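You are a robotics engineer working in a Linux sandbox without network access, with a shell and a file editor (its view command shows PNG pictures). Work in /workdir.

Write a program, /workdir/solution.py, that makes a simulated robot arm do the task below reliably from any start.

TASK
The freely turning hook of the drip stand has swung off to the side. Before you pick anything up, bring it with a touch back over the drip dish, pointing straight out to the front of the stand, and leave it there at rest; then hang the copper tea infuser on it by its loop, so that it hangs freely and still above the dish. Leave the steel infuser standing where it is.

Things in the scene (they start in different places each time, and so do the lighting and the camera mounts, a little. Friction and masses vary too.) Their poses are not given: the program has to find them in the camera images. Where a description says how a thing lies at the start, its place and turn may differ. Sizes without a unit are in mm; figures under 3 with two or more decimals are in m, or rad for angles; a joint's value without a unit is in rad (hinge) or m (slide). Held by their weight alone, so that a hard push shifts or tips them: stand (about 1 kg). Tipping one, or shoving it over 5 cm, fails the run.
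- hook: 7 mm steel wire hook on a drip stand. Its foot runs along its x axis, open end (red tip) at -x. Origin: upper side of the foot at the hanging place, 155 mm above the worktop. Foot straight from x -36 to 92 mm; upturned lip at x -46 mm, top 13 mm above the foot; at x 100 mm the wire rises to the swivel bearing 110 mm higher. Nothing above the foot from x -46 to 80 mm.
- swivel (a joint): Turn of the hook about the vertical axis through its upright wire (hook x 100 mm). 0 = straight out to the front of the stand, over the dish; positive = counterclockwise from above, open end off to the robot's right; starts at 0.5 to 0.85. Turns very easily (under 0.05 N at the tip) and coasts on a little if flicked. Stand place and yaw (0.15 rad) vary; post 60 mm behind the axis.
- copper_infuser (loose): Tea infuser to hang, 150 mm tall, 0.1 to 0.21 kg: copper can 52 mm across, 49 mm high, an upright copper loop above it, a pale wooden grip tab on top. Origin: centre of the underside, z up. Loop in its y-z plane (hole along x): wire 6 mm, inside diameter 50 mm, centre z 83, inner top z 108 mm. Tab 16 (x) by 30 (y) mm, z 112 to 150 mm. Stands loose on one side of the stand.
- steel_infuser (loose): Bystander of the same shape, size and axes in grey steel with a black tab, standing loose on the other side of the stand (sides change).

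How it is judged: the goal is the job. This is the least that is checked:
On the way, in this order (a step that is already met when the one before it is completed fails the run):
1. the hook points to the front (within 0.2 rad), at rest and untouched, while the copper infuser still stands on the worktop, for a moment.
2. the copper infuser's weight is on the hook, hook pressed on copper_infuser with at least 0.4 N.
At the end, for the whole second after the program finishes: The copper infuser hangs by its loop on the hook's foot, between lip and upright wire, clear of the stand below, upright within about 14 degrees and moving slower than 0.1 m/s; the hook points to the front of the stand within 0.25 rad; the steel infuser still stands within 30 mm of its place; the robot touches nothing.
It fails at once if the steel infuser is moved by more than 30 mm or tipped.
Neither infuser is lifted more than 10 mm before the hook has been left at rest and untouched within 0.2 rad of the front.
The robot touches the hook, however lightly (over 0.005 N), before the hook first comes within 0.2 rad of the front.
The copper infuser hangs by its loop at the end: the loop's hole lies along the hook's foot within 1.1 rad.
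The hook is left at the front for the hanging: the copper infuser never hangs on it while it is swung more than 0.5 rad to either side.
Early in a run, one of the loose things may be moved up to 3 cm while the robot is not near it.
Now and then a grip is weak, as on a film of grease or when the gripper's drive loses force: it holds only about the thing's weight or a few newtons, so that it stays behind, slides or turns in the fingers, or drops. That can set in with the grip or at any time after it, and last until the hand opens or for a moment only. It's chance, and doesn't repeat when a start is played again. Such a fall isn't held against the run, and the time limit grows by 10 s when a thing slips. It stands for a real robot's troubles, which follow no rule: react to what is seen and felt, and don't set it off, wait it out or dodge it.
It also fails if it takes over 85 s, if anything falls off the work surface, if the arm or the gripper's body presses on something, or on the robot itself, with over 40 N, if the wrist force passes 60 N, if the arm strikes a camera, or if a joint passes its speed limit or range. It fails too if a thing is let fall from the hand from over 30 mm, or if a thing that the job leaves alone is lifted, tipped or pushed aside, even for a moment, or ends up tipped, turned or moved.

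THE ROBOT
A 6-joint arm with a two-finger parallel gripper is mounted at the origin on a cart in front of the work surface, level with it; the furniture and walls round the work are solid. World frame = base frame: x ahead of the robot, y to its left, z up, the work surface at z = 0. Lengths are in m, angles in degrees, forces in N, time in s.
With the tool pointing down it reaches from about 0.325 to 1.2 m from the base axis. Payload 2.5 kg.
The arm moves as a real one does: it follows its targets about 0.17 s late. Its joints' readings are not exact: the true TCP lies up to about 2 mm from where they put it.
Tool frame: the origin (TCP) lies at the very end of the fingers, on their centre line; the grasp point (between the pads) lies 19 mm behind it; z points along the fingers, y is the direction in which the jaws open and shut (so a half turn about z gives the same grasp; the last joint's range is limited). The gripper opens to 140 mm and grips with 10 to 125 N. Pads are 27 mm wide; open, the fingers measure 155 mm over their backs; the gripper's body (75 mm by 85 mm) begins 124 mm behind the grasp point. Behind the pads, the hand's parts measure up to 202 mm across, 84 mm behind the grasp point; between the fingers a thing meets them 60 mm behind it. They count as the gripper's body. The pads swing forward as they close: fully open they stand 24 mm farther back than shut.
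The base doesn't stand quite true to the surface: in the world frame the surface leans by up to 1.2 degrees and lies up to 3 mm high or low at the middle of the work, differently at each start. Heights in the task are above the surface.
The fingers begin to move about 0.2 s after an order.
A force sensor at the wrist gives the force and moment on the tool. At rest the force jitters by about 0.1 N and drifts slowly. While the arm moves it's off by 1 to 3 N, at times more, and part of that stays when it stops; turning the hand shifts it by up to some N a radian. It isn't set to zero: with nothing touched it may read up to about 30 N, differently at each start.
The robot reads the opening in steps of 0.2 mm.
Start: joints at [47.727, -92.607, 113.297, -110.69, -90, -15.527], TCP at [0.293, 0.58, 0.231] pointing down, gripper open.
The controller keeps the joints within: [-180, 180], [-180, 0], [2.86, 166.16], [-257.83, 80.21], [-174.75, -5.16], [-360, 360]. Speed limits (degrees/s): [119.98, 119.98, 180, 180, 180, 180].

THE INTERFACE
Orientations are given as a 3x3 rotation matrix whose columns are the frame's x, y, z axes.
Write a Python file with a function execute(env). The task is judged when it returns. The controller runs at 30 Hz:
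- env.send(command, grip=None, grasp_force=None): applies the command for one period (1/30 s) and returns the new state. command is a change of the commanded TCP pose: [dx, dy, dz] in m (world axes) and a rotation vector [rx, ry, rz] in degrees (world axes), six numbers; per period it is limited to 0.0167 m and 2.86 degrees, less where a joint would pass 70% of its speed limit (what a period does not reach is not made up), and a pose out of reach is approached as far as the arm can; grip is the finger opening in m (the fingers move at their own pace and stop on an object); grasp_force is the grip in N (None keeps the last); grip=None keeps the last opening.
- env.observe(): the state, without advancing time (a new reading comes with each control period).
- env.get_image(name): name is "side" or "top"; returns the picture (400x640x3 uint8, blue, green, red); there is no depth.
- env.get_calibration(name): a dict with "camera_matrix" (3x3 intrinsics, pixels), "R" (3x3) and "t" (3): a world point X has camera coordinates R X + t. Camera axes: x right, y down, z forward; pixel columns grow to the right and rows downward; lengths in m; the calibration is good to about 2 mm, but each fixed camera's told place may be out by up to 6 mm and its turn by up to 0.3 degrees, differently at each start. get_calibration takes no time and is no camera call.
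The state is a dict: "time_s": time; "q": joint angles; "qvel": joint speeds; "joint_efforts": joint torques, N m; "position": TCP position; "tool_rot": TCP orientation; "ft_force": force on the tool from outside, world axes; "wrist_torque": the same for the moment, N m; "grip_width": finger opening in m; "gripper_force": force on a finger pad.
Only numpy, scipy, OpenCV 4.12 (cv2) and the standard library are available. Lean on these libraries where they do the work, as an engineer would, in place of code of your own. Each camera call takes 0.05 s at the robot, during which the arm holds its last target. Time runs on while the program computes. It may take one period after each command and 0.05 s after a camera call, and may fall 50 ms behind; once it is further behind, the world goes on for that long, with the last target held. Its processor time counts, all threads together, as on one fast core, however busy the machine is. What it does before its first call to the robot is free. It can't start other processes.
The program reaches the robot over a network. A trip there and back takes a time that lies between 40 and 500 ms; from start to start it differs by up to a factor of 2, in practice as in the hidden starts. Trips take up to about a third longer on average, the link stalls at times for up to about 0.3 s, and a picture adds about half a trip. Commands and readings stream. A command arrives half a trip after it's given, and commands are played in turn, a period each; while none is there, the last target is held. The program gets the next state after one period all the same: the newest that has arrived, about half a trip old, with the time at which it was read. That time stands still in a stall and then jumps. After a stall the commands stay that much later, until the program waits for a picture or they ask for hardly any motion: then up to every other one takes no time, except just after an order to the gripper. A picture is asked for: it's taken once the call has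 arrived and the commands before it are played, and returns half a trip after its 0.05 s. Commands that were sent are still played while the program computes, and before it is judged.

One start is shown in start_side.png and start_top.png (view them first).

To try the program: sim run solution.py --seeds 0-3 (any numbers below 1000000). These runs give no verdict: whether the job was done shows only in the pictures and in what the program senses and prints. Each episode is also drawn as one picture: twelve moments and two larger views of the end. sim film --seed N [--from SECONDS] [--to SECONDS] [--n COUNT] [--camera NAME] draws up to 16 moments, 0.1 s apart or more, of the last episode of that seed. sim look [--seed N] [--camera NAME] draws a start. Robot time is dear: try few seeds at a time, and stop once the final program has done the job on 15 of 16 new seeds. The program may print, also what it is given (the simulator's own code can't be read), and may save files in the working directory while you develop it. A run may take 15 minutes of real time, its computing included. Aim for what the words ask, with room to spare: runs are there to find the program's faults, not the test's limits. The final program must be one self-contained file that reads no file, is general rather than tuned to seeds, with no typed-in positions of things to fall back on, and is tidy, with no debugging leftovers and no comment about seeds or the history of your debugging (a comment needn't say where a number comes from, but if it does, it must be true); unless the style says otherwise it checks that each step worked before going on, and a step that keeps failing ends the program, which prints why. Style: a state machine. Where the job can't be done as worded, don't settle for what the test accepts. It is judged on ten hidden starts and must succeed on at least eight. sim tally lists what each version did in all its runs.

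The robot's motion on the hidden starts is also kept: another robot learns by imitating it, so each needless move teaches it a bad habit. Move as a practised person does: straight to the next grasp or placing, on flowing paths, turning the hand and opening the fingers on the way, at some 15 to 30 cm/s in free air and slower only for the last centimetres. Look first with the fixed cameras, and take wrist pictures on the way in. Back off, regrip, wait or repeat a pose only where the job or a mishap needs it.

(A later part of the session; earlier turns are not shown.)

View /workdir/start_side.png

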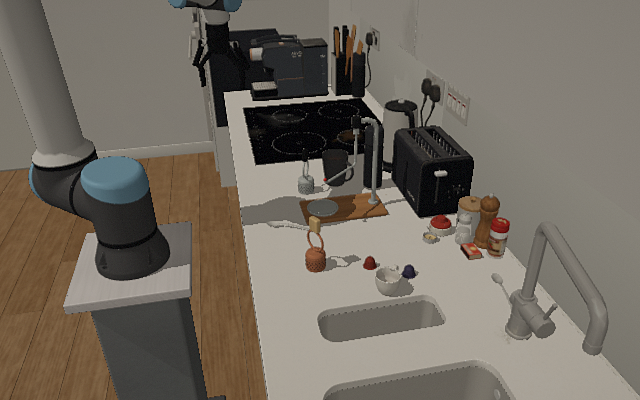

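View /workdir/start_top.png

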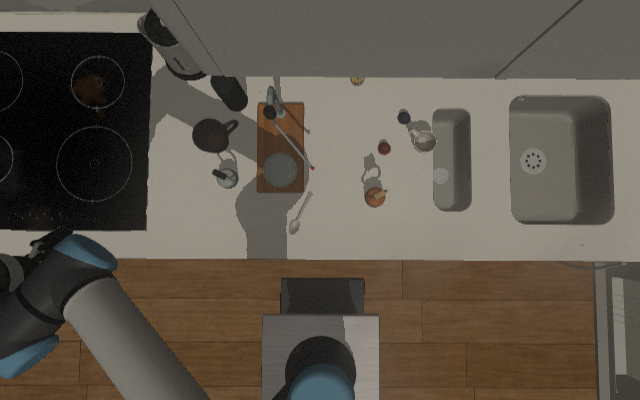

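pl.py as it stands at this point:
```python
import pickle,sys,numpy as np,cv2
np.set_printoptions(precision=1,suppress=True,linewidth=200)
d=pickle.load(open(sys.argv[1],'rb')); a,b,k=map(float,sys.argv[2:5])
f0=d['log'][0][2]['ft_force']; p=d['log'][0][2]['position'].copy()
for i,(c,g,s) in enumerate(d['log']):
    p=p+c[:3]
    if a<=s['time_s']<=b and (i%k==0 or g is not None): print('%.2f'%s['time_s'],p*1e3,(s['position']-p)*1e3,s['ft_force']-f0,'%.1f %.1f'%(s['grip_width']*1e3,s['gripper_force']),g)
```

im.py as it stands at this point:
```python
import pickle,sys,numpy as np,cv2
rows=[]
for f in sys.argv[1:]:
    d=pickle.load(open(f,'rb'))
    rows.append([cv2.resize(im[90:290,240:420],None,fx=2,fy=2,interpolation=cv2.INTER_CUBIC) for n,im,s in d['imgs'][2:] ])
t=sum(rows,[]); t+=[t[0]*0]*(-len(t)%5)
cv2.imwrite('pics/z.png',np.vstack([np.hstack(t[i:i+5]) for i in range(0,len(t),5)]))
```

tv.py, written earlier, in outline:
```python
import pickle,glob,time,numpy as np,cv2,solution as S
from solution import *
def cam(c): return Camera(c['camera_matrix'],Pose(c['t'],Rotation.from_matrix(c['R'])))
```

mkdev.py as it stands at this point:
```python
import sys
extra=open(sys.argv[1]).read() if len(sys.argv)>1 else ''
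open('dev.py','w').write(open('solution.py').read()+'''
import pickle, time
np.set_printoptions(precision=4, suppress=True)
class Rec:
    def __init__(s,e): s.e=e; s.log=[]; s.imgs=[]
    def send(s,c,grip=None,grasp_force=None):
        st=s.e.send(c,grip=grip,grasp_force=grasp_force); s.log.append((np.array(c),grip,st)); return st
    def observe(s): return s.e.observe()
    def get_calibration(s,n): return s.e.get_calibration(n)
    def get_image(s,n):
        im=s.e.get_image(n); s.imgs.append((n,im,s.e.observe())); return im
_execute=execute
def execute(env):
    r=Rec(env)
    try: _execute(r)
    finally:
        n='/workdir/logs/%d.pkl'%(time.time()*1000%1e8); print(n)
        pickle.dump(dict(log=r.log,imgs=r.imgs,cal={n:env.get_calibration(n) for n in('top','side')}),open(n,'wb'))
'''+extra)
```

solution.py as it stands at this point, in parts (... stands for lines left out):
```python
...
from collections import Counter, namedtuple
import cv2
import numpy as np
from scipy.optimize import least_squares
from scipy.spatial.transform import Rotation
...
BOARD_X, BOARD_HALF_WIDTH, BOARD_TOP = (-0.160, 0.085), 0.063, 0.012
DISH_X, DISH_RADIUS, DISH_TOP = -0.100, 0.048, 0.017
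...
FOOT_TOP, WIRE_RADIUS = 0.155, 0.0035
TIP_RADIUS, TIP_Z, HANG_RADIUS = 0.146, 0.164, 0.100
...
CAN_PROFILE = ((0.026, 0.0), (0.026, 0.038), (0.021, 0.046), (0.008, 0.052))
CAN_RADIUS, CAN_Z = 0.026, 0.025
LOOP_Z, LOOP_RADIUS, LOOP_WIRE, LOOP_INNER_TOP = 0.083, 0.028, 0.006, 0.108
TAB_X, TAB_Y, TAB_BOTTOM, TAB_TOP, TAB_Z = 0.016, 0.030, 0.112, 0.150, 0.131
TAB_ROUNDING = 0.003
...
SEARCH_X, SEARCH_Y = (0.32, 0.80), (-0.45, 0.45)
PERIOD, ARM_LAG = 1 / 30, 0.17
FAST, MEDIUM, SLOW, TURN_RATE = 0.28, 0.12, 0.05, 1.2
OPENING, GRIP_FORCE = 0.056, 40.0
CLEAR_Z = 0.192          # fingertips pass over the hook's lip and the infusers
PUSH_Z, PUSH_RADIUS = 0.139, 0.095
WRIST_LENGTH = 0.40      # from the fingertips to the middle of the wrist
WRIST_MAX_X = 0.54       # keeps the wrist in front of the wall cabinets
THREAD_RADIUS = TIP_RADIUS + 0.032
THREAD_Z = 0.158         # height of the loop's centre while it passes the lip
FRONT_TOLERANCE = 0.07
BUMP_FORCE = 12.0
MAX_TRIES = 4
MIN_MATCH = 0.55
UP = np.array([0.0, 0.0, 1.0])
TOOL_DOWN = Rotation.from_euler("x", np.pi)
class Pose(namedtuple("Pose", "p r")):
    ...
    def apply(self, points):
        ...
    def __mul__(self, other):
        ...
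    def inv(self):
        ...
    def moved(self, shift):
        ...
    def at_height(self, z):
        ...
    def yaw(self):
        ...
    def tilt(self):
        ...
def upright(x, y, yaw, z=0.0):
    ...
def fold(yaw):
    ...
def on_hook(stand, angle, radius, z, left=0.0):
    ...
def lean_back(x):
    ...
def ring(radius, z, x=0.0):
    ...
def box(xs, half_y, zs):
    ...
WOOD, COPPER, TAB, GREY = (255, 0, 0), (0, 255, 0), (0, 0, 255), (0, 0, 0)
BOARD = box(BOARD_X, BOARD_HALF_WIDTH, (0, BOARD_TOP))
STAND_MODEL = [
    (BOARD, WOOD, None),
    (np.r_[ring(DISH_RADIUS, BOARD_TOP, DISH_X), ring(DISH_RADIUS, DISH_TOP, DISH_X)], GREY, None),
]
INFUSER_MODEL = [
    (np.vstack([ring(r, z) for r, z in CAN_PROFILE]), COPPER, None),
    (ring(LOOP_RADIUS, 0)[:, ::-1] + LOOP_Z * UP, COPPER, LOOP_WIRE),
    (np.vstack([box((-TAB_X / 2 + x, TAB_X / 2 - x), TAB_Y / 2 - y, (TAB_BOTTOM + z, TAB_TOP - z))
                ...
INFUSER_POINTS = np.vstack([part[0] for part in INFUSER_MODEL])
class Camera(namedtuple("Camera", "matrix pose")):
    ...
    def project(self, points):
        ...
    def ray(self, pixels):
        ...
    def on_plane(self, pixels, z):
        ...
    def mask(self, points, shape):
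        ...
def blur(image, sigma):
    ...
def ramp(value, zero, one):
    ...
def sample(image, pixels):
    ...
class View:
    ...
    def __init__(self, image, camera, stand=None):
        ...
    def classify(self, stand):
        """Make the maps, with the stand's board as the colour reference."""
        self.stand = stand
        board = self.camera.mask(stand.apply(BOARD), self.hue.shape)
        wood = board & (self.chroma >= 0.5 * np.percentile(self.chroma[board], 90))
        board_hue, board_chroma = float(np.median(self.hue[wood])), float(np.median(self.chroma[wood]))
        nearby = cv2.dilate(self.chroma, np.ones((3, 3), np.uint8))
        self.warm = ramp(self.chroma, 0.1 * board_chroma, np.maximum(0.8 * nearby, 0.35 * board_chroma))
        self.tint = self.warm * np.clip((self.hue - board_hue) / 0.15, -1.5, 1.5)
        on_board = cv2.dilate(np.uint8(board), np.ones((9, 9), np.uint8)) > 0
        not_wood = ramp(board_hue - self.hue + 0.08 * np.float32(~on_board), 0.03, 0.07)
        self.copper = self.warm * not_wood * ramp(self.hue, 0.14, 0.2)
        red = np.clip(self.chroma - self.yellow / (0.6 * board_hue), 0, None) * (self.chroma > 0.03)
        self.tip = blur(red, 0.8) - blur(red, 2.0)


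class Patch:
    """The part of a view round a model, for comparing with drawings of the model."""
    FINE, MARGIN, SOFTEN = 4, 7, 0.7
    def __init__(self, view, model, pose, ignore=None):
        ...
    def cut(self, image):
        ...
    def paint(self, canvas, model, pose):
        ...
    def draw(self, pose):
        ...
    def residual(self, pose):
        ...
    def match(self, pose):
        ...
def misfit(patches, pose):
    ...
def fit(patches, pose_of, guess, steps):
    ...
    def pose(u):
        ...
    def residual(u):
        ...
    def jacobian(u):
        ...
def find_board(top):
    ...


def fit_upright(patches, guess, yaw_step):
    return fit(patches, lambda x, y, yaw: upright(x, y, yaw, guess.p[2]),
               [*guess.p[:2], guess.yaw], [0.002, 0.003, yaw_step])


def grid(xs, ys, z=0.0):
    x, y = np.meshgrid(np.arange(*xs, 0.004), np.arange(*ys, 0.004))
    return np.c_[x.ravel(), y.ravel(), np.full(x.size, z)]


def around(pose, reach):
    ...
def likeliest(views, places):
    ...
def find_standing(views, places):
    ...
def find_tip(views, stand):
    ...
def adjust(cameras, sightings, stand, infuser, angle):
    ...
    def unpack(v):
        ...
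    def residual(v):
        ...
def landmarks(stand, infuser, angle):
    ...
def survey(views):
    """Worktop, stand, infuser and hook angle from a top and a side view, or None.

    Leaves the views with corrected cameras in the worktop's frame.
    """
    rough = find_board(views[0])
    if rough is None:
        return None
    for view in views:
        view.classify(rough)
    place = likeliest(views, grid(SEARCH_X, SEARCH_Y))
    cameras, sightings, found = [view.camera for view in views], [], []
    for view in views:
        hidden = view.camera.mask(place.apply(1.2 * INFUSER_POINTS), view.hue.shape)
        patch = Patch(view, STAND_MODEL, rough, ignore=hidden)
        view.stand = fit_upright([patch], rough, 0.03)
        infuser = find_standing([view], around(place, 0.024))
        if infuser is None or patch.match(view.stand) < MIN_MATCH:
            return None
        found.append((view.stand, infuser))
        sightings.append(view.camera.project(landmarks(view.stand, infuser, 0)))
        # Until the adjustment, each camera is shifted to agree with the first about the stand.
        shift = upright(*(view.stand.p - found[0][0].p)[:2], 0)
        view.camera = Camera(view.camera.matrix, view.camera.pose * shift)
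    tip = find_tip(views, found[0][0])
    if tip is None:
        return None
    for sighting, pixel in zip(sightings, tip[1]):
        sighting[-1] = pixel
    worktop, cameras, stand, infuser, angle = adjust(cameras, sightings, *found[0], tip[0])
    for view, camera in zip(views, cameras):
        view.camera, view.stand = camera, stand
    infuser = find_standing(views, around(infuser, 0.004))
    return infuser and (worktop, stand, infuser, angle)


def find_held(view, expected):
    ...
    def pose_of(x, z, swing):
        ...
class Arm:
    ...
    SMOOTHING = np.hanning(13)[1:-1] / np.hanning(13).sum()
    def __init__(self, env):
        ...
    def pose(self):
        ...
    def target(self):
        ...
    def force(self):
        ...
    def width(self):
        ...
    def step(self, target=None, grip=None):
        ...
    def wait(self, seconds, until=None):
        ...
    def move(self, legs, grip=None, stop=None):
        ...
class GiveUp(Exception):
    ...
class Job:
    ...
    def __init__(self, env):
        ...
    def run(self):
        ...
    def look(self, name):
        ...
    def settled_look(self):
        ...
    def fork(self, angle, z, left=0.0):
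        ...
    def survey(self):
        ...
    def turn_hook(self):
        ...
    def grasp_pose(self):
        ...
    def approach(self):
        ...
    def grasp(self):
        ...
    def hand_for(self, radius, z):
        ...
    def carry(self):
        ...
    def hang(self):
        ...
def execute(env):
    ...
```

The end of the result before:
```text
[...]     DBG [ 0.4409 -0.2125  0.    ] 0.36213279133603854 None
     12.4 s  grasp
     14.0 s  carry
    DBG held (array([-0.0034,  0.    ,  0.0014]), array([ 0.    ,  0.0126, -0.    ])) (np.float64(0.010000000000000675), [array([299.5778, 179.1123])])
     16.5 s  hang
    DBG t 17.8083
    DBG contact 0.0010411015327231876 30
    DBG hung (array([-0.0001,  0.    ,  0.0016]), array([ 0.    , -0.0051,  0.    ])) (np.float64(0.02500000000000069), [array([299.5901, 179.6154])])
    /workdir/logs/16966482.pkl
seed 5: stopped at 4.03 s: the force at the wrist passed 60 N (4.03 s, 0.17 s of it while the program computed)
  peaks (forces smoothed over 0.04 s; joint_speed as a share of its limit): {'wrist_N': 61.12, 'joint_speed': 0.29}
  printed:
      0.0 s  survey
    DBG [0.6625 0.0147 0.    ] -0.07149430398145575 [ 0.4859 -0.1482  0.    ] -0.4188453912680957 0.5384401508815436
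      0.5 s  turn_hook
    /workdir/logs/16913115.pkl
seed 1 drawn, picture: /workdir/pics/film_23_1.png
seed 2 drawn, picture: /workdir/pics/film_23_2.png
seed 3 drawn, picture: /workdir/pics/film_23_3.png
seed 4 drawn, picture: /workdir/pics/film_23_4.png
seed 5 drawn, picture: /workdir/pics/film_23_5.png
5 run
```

```bash
cd /workdir; python3 pl.py logs/16913115.pkl 2.3 5 2; python3 im.py logs/16870567.pkl logs/16955315.pkl; sim film --seed 5 --from 2.8 --to 4.03 --n 6 --camera side
```

View /workdir/pics/film_23_5.png

View /workdir/pics/z.png

```text
picture: /workdir/pics/part_0_5.png
Traceback (most recent call last):
  File "/workdir/pl.py", line 3, in <module>
    d=pickle.load(open(sys.argv[1],'rb')); a,b,k=map(float,sys.argv[2:5])
                  ~~~~^^^^^^^^^^^^^^^^^^
FileNotFoundError: [Errno 2] No such file or directory: 'logs/16913115.pkl'
```

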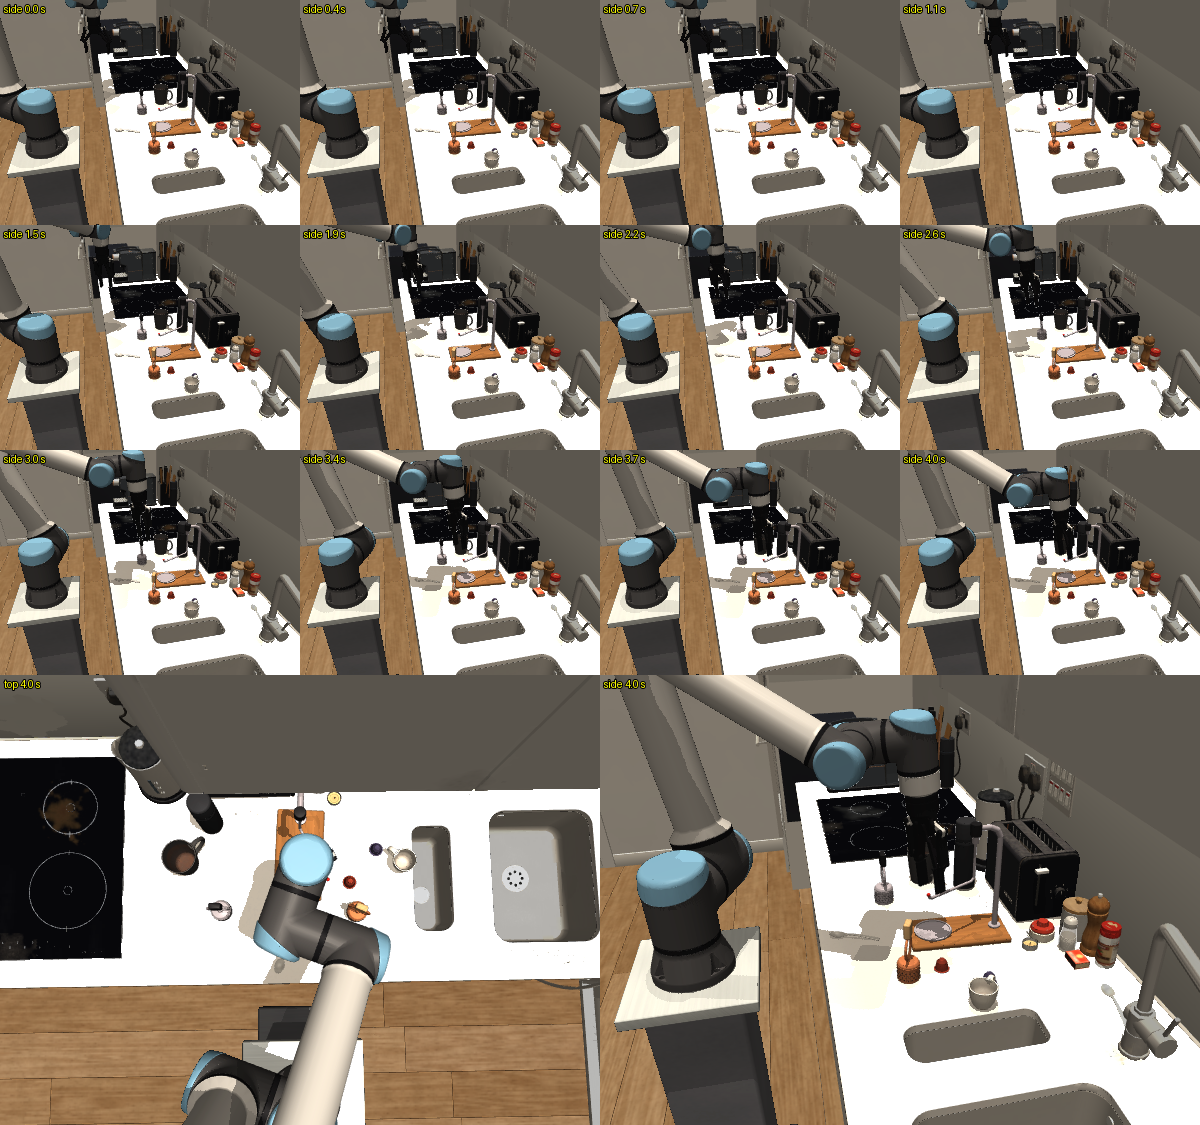

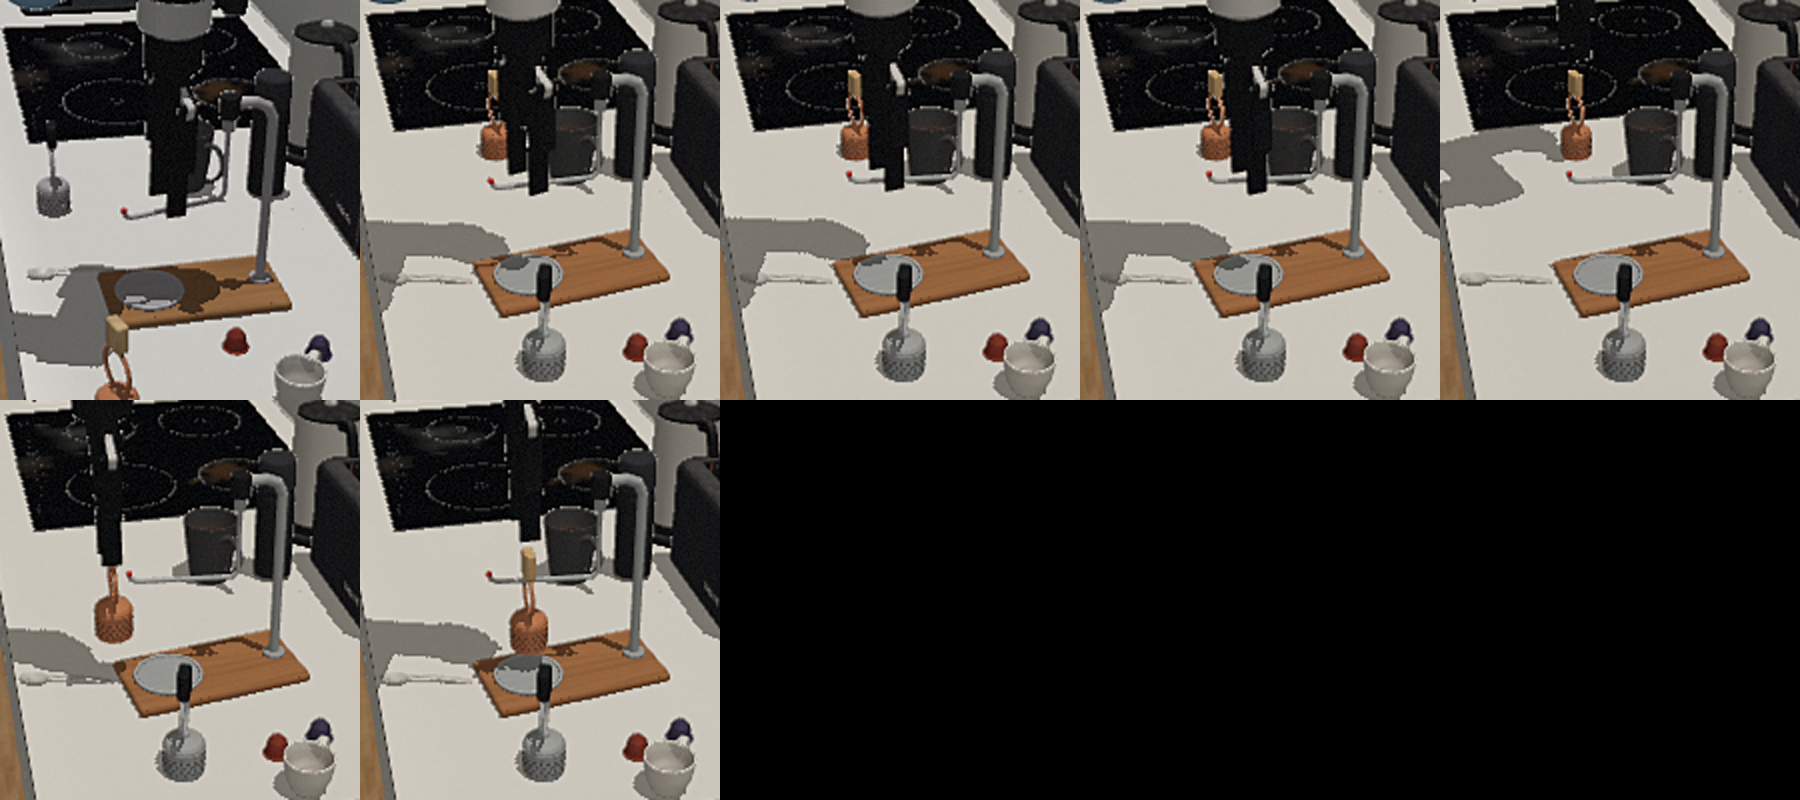

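```bash
cd /workdir; cat > ce.py <<'E'
from tv import *
np.set_printoptions(precision=1,suppress=True)
ref={};o=[]
for i,f in enumerate(sorted(glob.glob('data/g*.pkl'))):
    d=pickle.load(open(f,'rb')); out=[]
    for n in('top','side'):
        c=cam(d['c'+n]); X,Y=np.meshgrid(np.arange(.3,.8,.002),np.arange(-.8,-.3,.002),indexing='ij')
        uv=c.project(np.c_[X.ravel(),Y.ravel(),0*X.ravel()]).astype(np.float32).reshape(*X.shape,2)
        g=cv2.remap(d[n],uv,None,1,borderMode=1).mean(2).astype(np.float32); g=np.log(blur(g,1)+10); g=np.hypot(*np.gradient(g))[:, 150:]
        ref.setdefault(n,g); r=cv2.matchTemplate(g,ref[n][20:-20,15:-15],cv2.TM_CCOEFF_NORMED); k=np.unravel_index(r.argmax(),r.shape)
        out+=[(k[0]-20)*2,(k[1]-15)*2]
    vs=[View(d[n],cam(d['c'+n])) for n in('top','side')]; w,st,inf,an=survey(vs)
    print(i,out,(w*st).p*1e3)
    if i in(0,2,4,5):
        r=[]
        for n in('top','side'):
            im=cv2.resize(d[n],None,fx=1.5,fy=1.5); c=cam(d['c'+n]); s=d['state']; T=Pose(s['position'],Rotation.from_matrix(s['tool_rot']))
            for p in list(T.apply([[0,.07,-.024],[0,-.07,-.024],[0,0,-.143],[0,0,-.4]]))+[[0,0,0],[0,0,.18],[0,0,.27]]: cv2.circle(im,tuple(np.int32((c.project(p)+.5)*1.5)),2,(0,0,255),-1)
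            r.append(im)
        o.append(np.hstack(r))
cv2.imwrite('pics/z.png',np.vstack(o[:3]))
E
python3 ce.py
```

View /workdir/pics/z.png

View /workdir/pics/part_0_5.png

```text
0 [np.int64(0), np.int64(0), np.int64(0), np.int64(0)] [614.    5.9  -1.2]
1 [np.int64(8), np.int64(-8), np.int64(-6), np.int64(4)] [654.5   1.1  -0. ]
2 [np.int64(10), np.int64(-6), np.int64(0), np.int64(8)] [691.5  16.1   0.5]
3 [np.int64(6), np.int64(-14), np.int64(0), np.int64(0)] [609.6 -34.6   0.4]
4 [np.int64(2), np.int64(-6), np.int64(-6), np.int64(2)] [662.5  14.6   0.1]
5 [np.int64(-2), np.int64(-8), np.int64(-2), np.int64(6)] [623.5  24.9  -0.9]
6 [np.int64(6), np.int64(-12), np.int64(4), np.int64(12)] [630.2 -60.9  -0.1]
7 [np.int64(8), np.int64(-6), np.int64(-6), np.int64(6)] [655.3 -36.    0.4]
8 [np.int64(4), np.int64(-12), np.int64(0), np.int64(-2)] [646.   -9.9  -0.3]
9 [np.int64(12), np.int64(-8), np.int64(-6), np.int64(10)] [633.5  90.9  -1.1]
10 [np.int64(4), np.int64(-4), np.int64(-4), np.int64(12)] [569.2  -7.   -0.1]
11 [np.int64(-2), np.int64(-10), np.int64(4), np.int64(14)] [606.9 -57.1   0.3]
12 [np.int64(6), np.int64(-6), np.int64(-4), np.int64(16)] [633.  113.5   0.2]
13 [np.int64(8), np.int64(-8), np.int64(-4), np.int64(4)] [527.8 -35.   -0.5]
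14 [np.int64(4), np.int64(-4), np.int64(-4), np.int64(6)] [532.1  90.   -0.4]
15 [np.int64(4), np.int64(-4), np.int64(-8), np.int64(-2)] [575.8  40.6   0.1]
```

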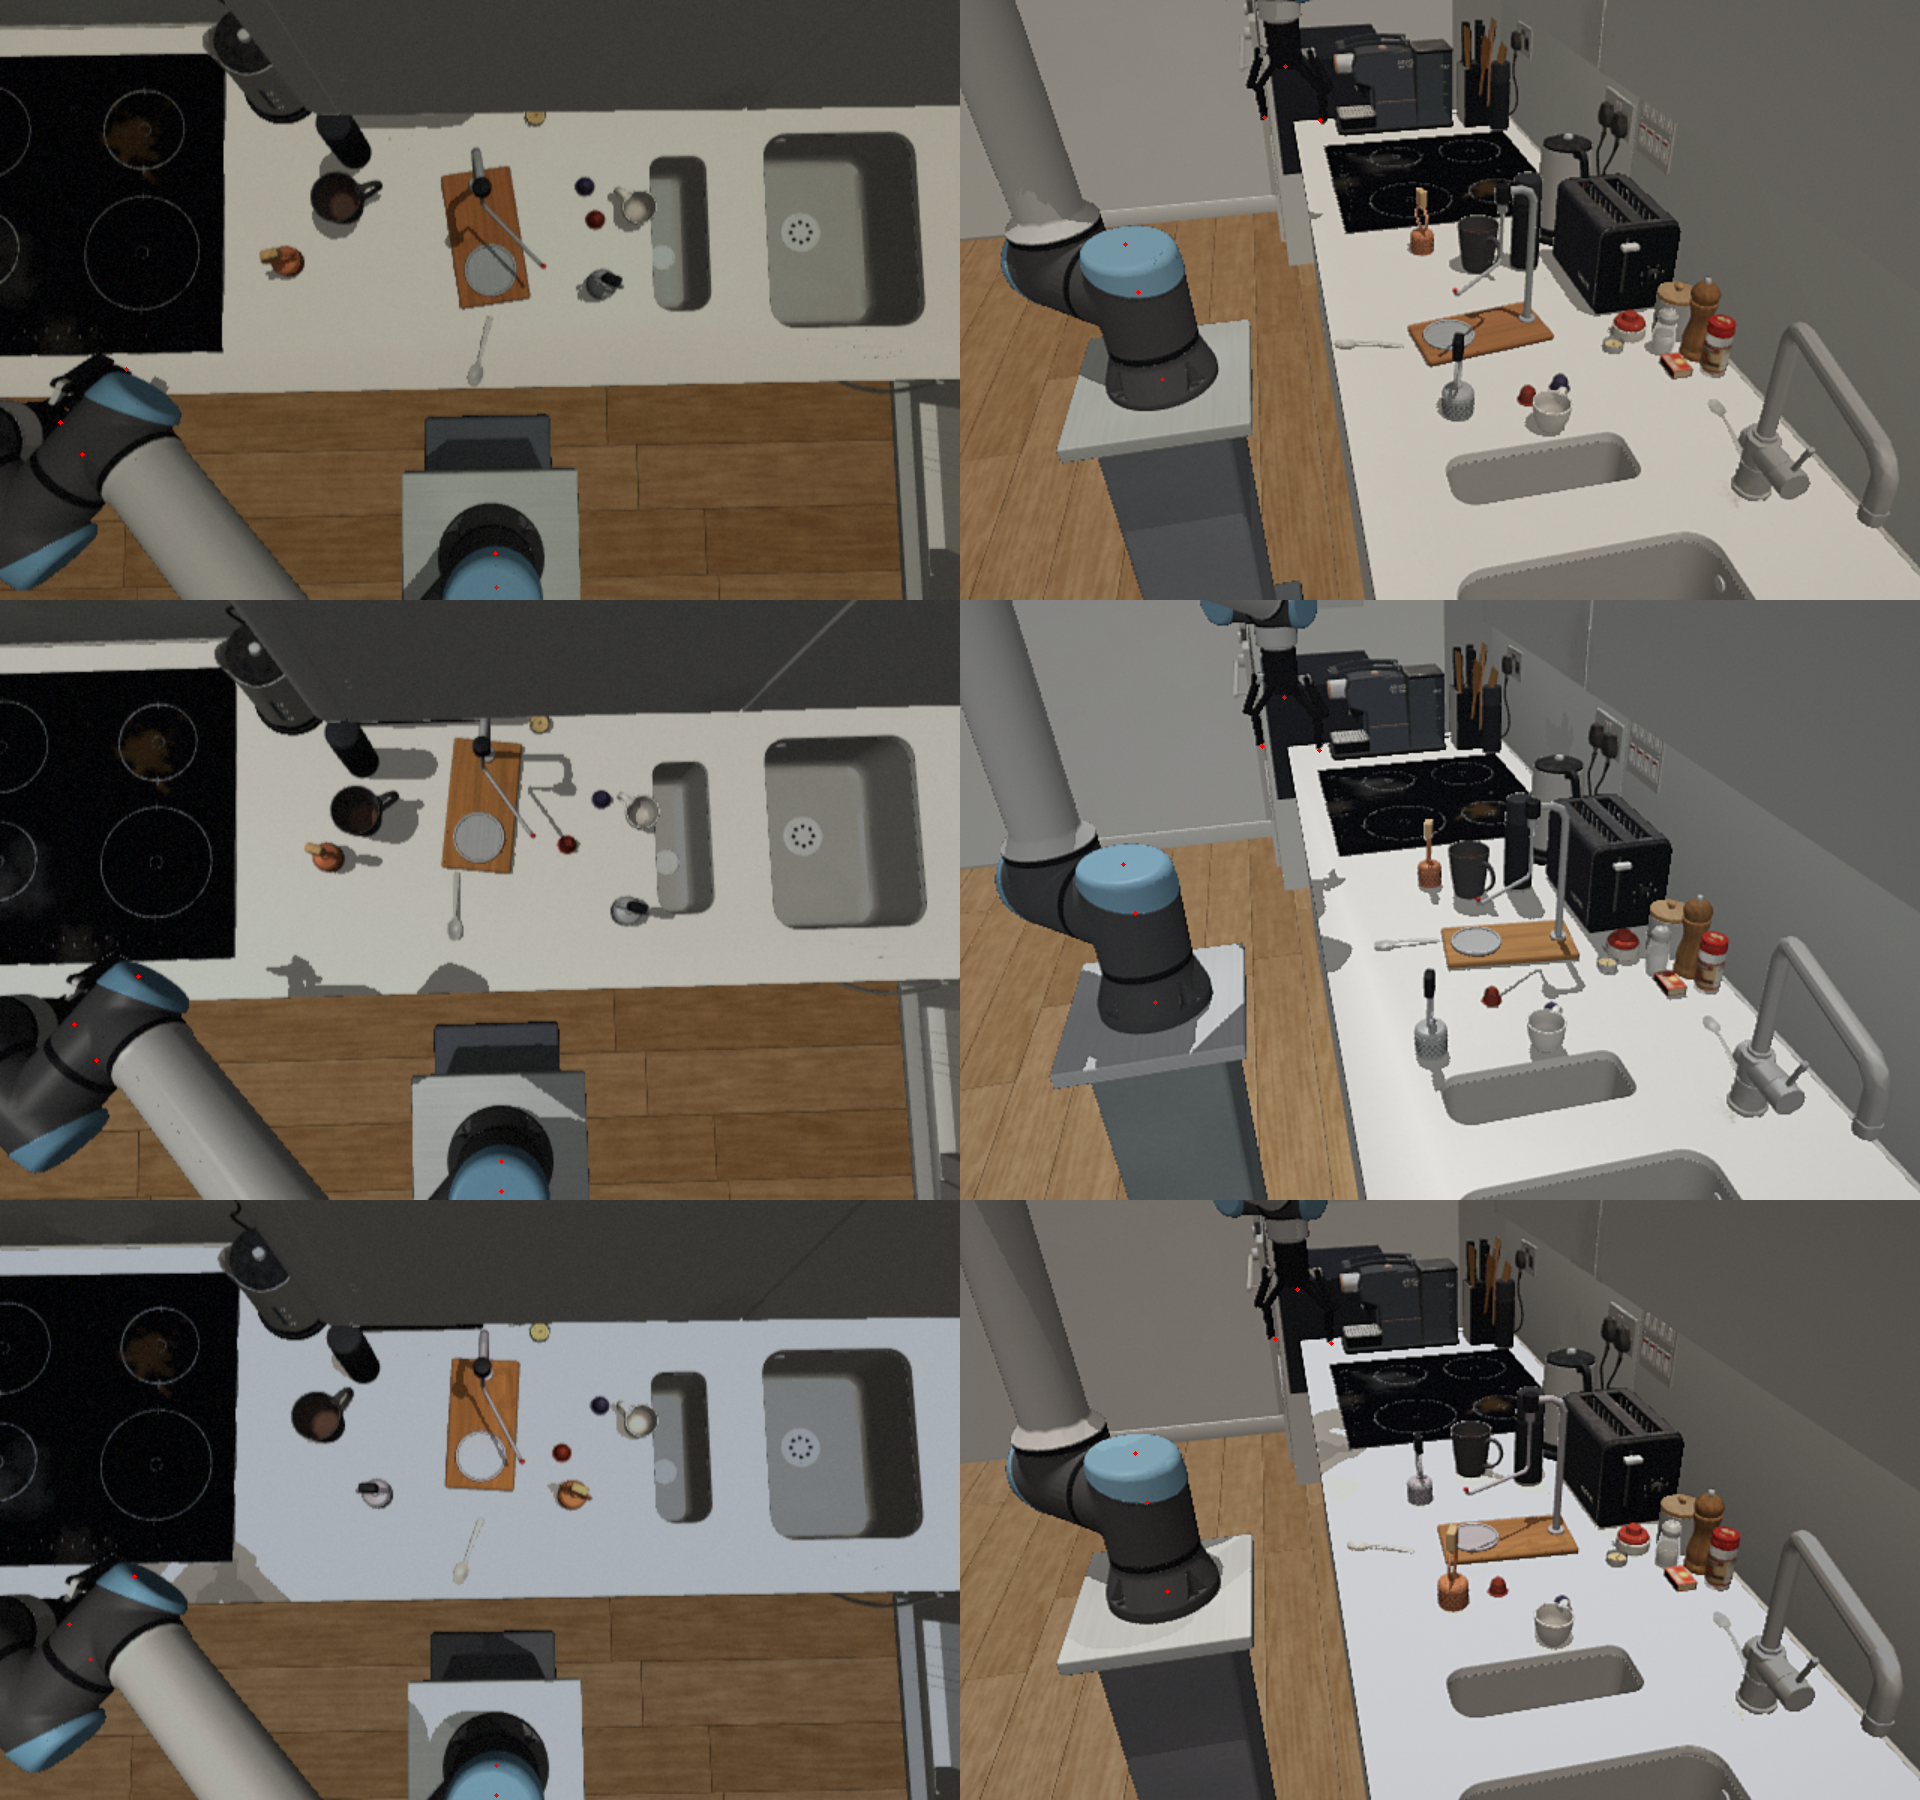

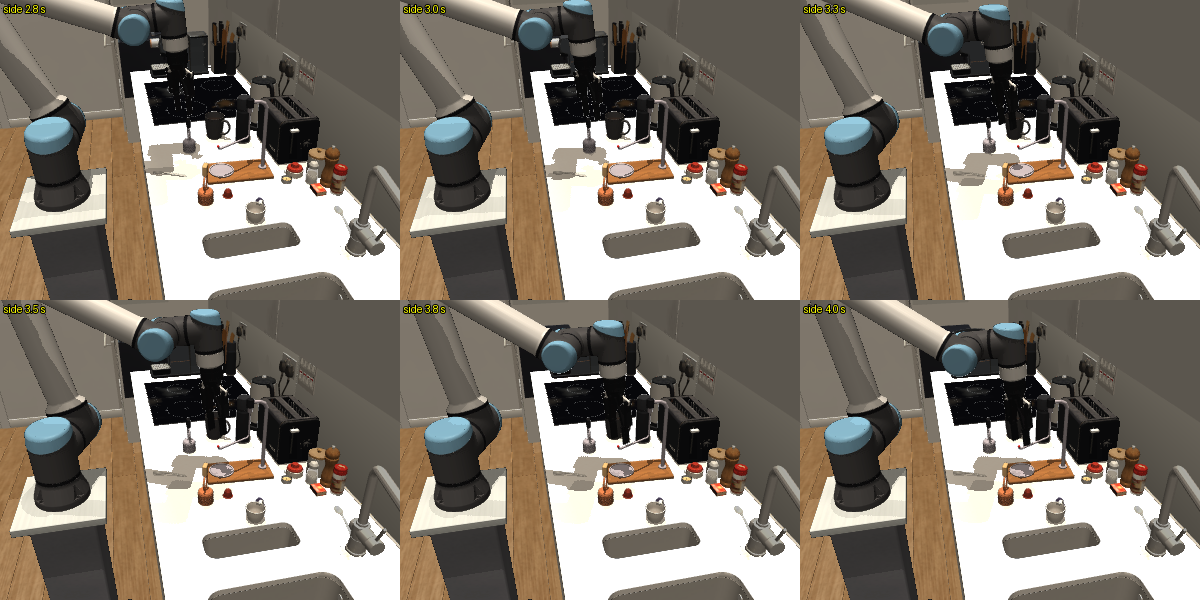

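```bash
cd /workdir; cat > x2.py <<'E'

def turn_hook(self):
    arm, angle = self.arm, self.hook_angle
    above = self.fork(angle, CLEAR_Z, 0.008)
    via = Pose(on_hook(self.stand, angle - 0.6, 0.15, CLEAR_Z + 0.01).p, above.r)
    arm.move([(via, FAST), (above, FAST)], grip=OPENING)
    print(arm.pose.p, above.p, find_tip([self.settled_look()], self.stand), arm.pose.p)
    f=arm.force
    print(arm.move([(self.fork(angle, PUSH_Z, 0.008), 0.015)], stop=lambda: np.linalg.norm(arm.force-f)>4), arm.pose.p, arm.force-f)
    print(find_tip([self.settled_look()], self.stand), arm.pose.p)
    self.look('top')
Job.turn_hook=turn_hook
E
python3 mkdev.py x2.py; sim run dev.py --seeds 5 | cut -c1-200; python3 -c "
import pickle,glob,cv2,numpy as np,os
from tv import *
d=pickle.load(open(max(glob.glob('logs/*'),key=os.path.getmtime),'rb'));o=[]
for n,im,s in d['imgs'][1:4]:
    c=cam(d['cal'][n]);T=Pose(s['position'],Rotation.from_matrix(s['tool_rot']))
    im=cv2.resize(im[90:220,290:390],None,fx=6,fy=6,interpolation=cv2.INTER_CUBIC); im=cv2.convertScaleAbs(im,alpha=1.3,beta=20)
    for p in T.apply([[x,y,-.003] for x in(-.0135,.0135) for y in(-.028,.028)]): cv2.circle(im,tuple(np.int32((c.project(p)+.5-[290,90])*6)),2,(0,255,0),-1)
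    o.append(im)
cv2.imwrite('pics/z.png',np.hstack(o))"
```

View /workdir/pics/z.png

```text
seed 5: ran (9.24 s, 0.15 s of it while the program computed)
  peaks (forces smoothed over 0.04 s; joint_speed as a share of its limit): {'wrist_N': 37.21, 'joint_speed': 0.29}
  printed:
      0.0 s  survey
    DBG [0.6625 0.0147 0.    ] -0.07149430398145575 [ 0.4859 -0.1482  0.    ] -0.4188453912680957 0.5384401508815436
      0.5 s  turn_hook
    [0.5512 0.0018 0.1962] [ 0.5741 -0.0209  0.192 ] (np.float64(0.7300000000000013), [array([345.3451, 193.7821])]) [ 0.574  -0.0208  0.192 ]
    False [ 0.5742 -0.021   0.1492] [-1.1206  0.067   4.9261]
    (np.float64(0.7550000000000014), [array([346.3605, 194.2758])]) [ 0.5763 -0.0225  0.1476]
    /workdir/logs/17313884.pkl
seed 5 drawn, picture: /workdir/pics/film_24_5.png
1 run
```

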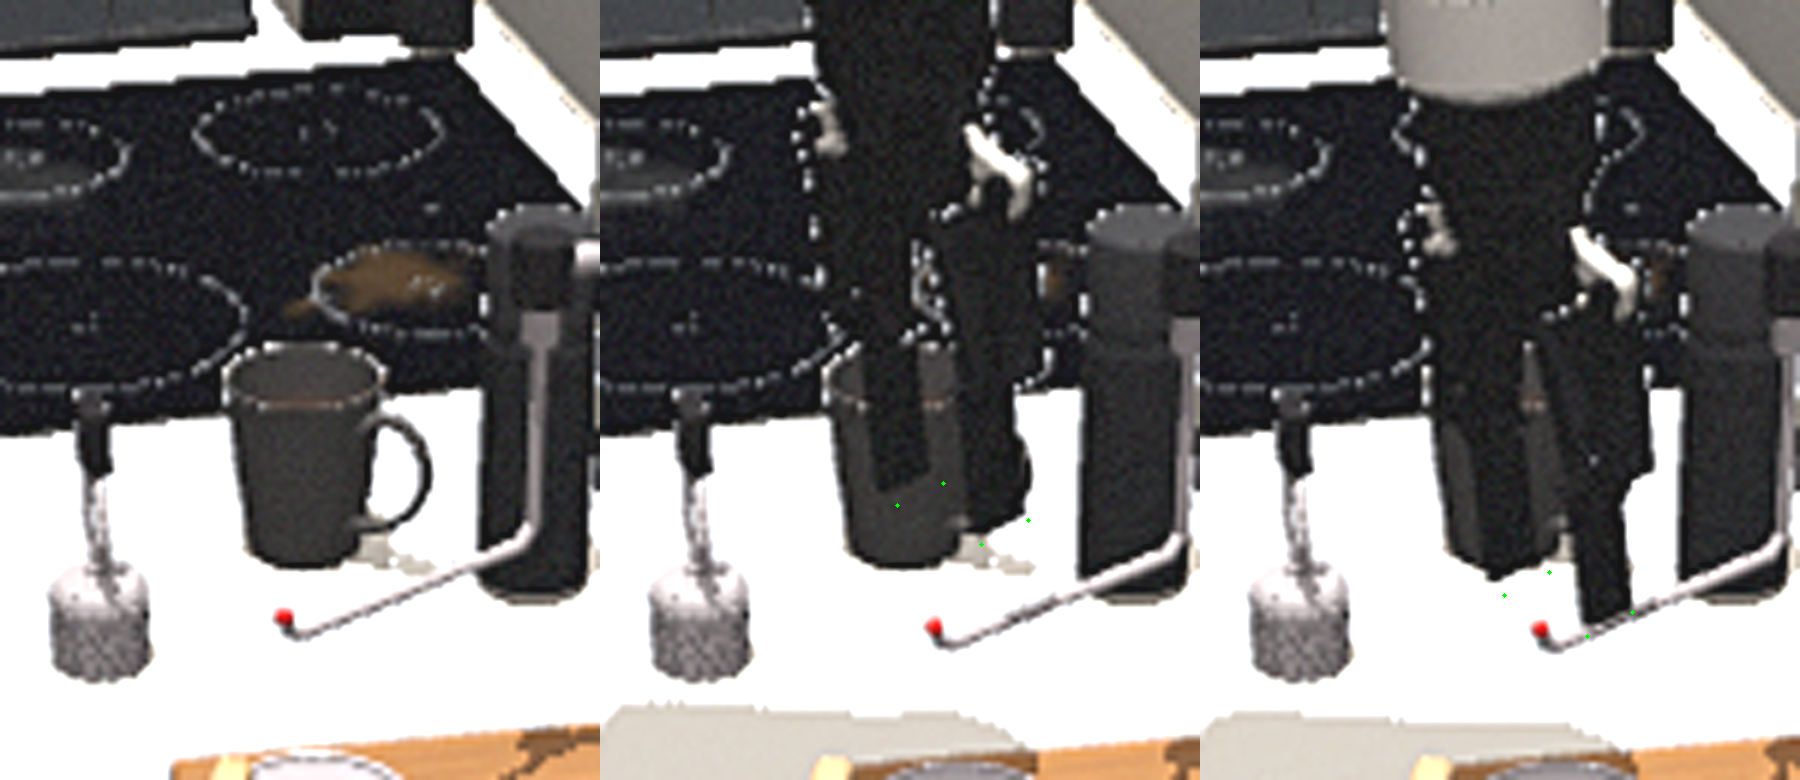

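```bash
cd /workdir; python3 - <<'E'
s=open('solution.py').read()
s=s.replace('''def grid(xs''','''def refit_stand(view, infuser):
    """The stand near its last known place, or None. The infuser may hide part of it."""
    stand, reach = view.stand, 16
    patch = Patch(view, STAND_MODEL, stand)
    width, height = patch.size
    board = patch.draw(stand)[:, 0].reshape(height, width)
    centre = patch.corner + (np.array(patch.size) - 1) / 2
    window = cv2.getRectSubPix(np.float32(view.warm), (width + 2 * reach, height + 2 * reach), tuple(centre))
    shift = np.array(cv2.minMaxLoc(cv2.matchTemplate(window, board, cv2.TM_CCOEFF))[3]) - reach
    old, new = view.camera.on_plane([centre, centre + shift], BOARD_TOP)
    stand = stand.moved(new - old)
    patch = Patch(view, STAND_MODEL, stand, ignore=view.covered_by(infuser))
    stand = fit_upright([patch], stand, 0.03)
    return stand if patch.match(stand) > MIN_MATCH else None


def grid(xs''',1)
s=s.replace('''        self.tip = blur(red, 0.8) - blur(red, 2.0)
''','''        self.tip = blur(red, 0.8) - blur(red, 2.0)

    def covered_by(self, infuser):
        """Mask of the pixels an infuser covers, with a margin."""
        return self.camera.mask(infuser.apply(1.2 * (INFUSER_POINTS - LOOP_Z * UP) + LOOP_Z * UP), self.hue.shape)
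''')
s=s.replace('''        hidden = view.camera.mask(place.apply(1.2 * INFUSER_POINTS), view.hue.shape)
        patch = Patch(view, STAND_MODEL, rough, ignore=hidden)''','''        patch = Patch(view, STAND_MODEL, rough, ignore=view.covered_by(place))''')
open('solution.py','w').write(s)
E
cat > ts.py <<'E'
from tv import *
np.set_printoptions(precision=1,suppress=True)
for f in sorted(glob.glob('logs/*')):
    d=pickle.load(open(f,'rb')); vs=[View(im,cam(d['cal'][n])) for n,im,s in d['imgs'][:2]]
    w,st,inf,an=survey(vs); print(f,st.p*1e3,round(an,2))
    for n,im,s in d['imgs'][1:]:
        if n=='side':
            v=View(im,vs[1].camera,st); r=refit_stand(v,inf); v.classify(r); t=find_tip([v],r)
            print('   %.1f'%s['time_s'],(r.p-st.p)[:2]*1e3,'%.3f'%(r.yaw-st.yaw),t and round(t[0],3),t and t[1][0]-v.camera.project(on_hook(r,t[0],TIP_RADIUS,TIP_Z).p))
E
python3 ts.py
```

```text
logs/16705045.pkl [691.3  16.2   0. ] 0.71
   0.4 [0.5 0.3] -0.004 0.71 [-0.2  0.5]
   5.8 [0.5 0.3] -0.005 -0.06 [ 0.1 -0. ]
   6.8 [0.5 0.4] -0.005 -0.06 [-0. -0.]
   8.9 [0.3 0.4] -0.003 -0.06 [ 0. -0.]
   12.9 [0.6 0.3] -0.004 -0.06 [-0. -0.]
   18.0 [0.6 0.6] -0.007 -0.18 [ 0.2 -0. ]
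logs/16707719.pkl [613.8   6.1   0. ] 0.62
   0.5 [-0.3 -0.3] -0.006 0.635 [0.  0.1]
   5.7 [ -8.9 -18.6] -0.007 -0.24 [ 0.6 -0.1]
   6.7 [ -9.  -18.6] -0.006 -0.24 [ 0.6 -0.1]
   9.1 [ -8.8 -18.6] -0.007 -0.24 [ 0.5 -0.1]
   13.6 [ -8.9 -18.8] -0.007 -0.24 [ 0.6 -0.1]
   18.7 [ -9.2 -18.2] -0.009 -0.27 [0.5 0. ]
logs/16870567.pkl [609.6 -34.7   0. ] 0.53
   0.6 [0.5 0.4] -0.000 0.53 [-0.4  0.9]
   6.2 [-20.    0.5] 0.002 0.21 [-0.6  0.5]
logs/16955315.pkl [613.8   6.1   0. ] 0.62
   0.5 [-0.3 -0.3] -0.006 0.635 [0.  0.1]
   6.2 [ -8.9 -18.7] -0.008 -0.105 [ 0.4 -0.1]
   8.7 [ -8.9 -18.6] -0.007 -0.24 [ 0.6 -0.1]
   9.7 [ -9.  -18.6] -0.007 -0.24 [ 0.6 -0.1]
   12.1 [ -9.  -18.6] -0.006 -0.24 [ 0.6 -0.1]
   16.4 [ -9.2 -18.7] -0.005 -0.245 [ 0.7 -0. ]
   21.1 [ -9.2 -18.3] -0.009 -0.23 [ 0.4 -0. ]
logs/16955849.pkl [691.3  16.2   0. ] 0.71
   0.4 [0.5 0.3] -0.004 0.71 [-0.2  0.5]
   6.3 [0.5 0.3] -0.005 0.055 [-0.1  0.1]
   8.7 [0.6 0.3] -0.005 -0.06 [-0. -0.]
   9.7 [0.5 0.4] -0.005 -0.06 [-0. -0.]
   11.9 [0.4 0.4] -0.003 -0.06 [ 0. -0.]
   15.8 [0.6 0.3] -0.004 -0.06 [-0.  -0.1]
   20.2 [0.5 0.4] -0.004 -0.05 [ 0.1 -0.1]
logs/16966482.pkl [623.6  25.1   0. ] 0.73
   0.6 [-0.3  0.1] -0.002 0.735 [0.1 0. ]
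   6.6 [-9.1 16. ] -0.005 0.27 [ 0.3 -0.2]
   9.1 [-9.  16.1] -0.005 0.14 [ 0.2 -0.1]
   10.3 [-9.2 16.1] -0.005 0.14 [ 0.3 -0.1]
   12.4 [-8.8 16.1] -0.007 None None
   16.5 [-9.2 16.5] -0.003 0.135 [ 0.4 -0.1]
   20.9 [-9.2 16.4] -0.002 0.15 [ 0.3 -0. ]
logs/17313884.pkl [662.6  14.7   0. ] 0.54
   0.5 [0.2 0.6] -0.006 0.55 [-0.3  0.5]
   3.8 [ 19.  -13.3] -0.012 0.555 [-0.2  0.4]
   7.6 [ 20.1 -12.9] -0.007 0.57 [-0.3  0.6]
```

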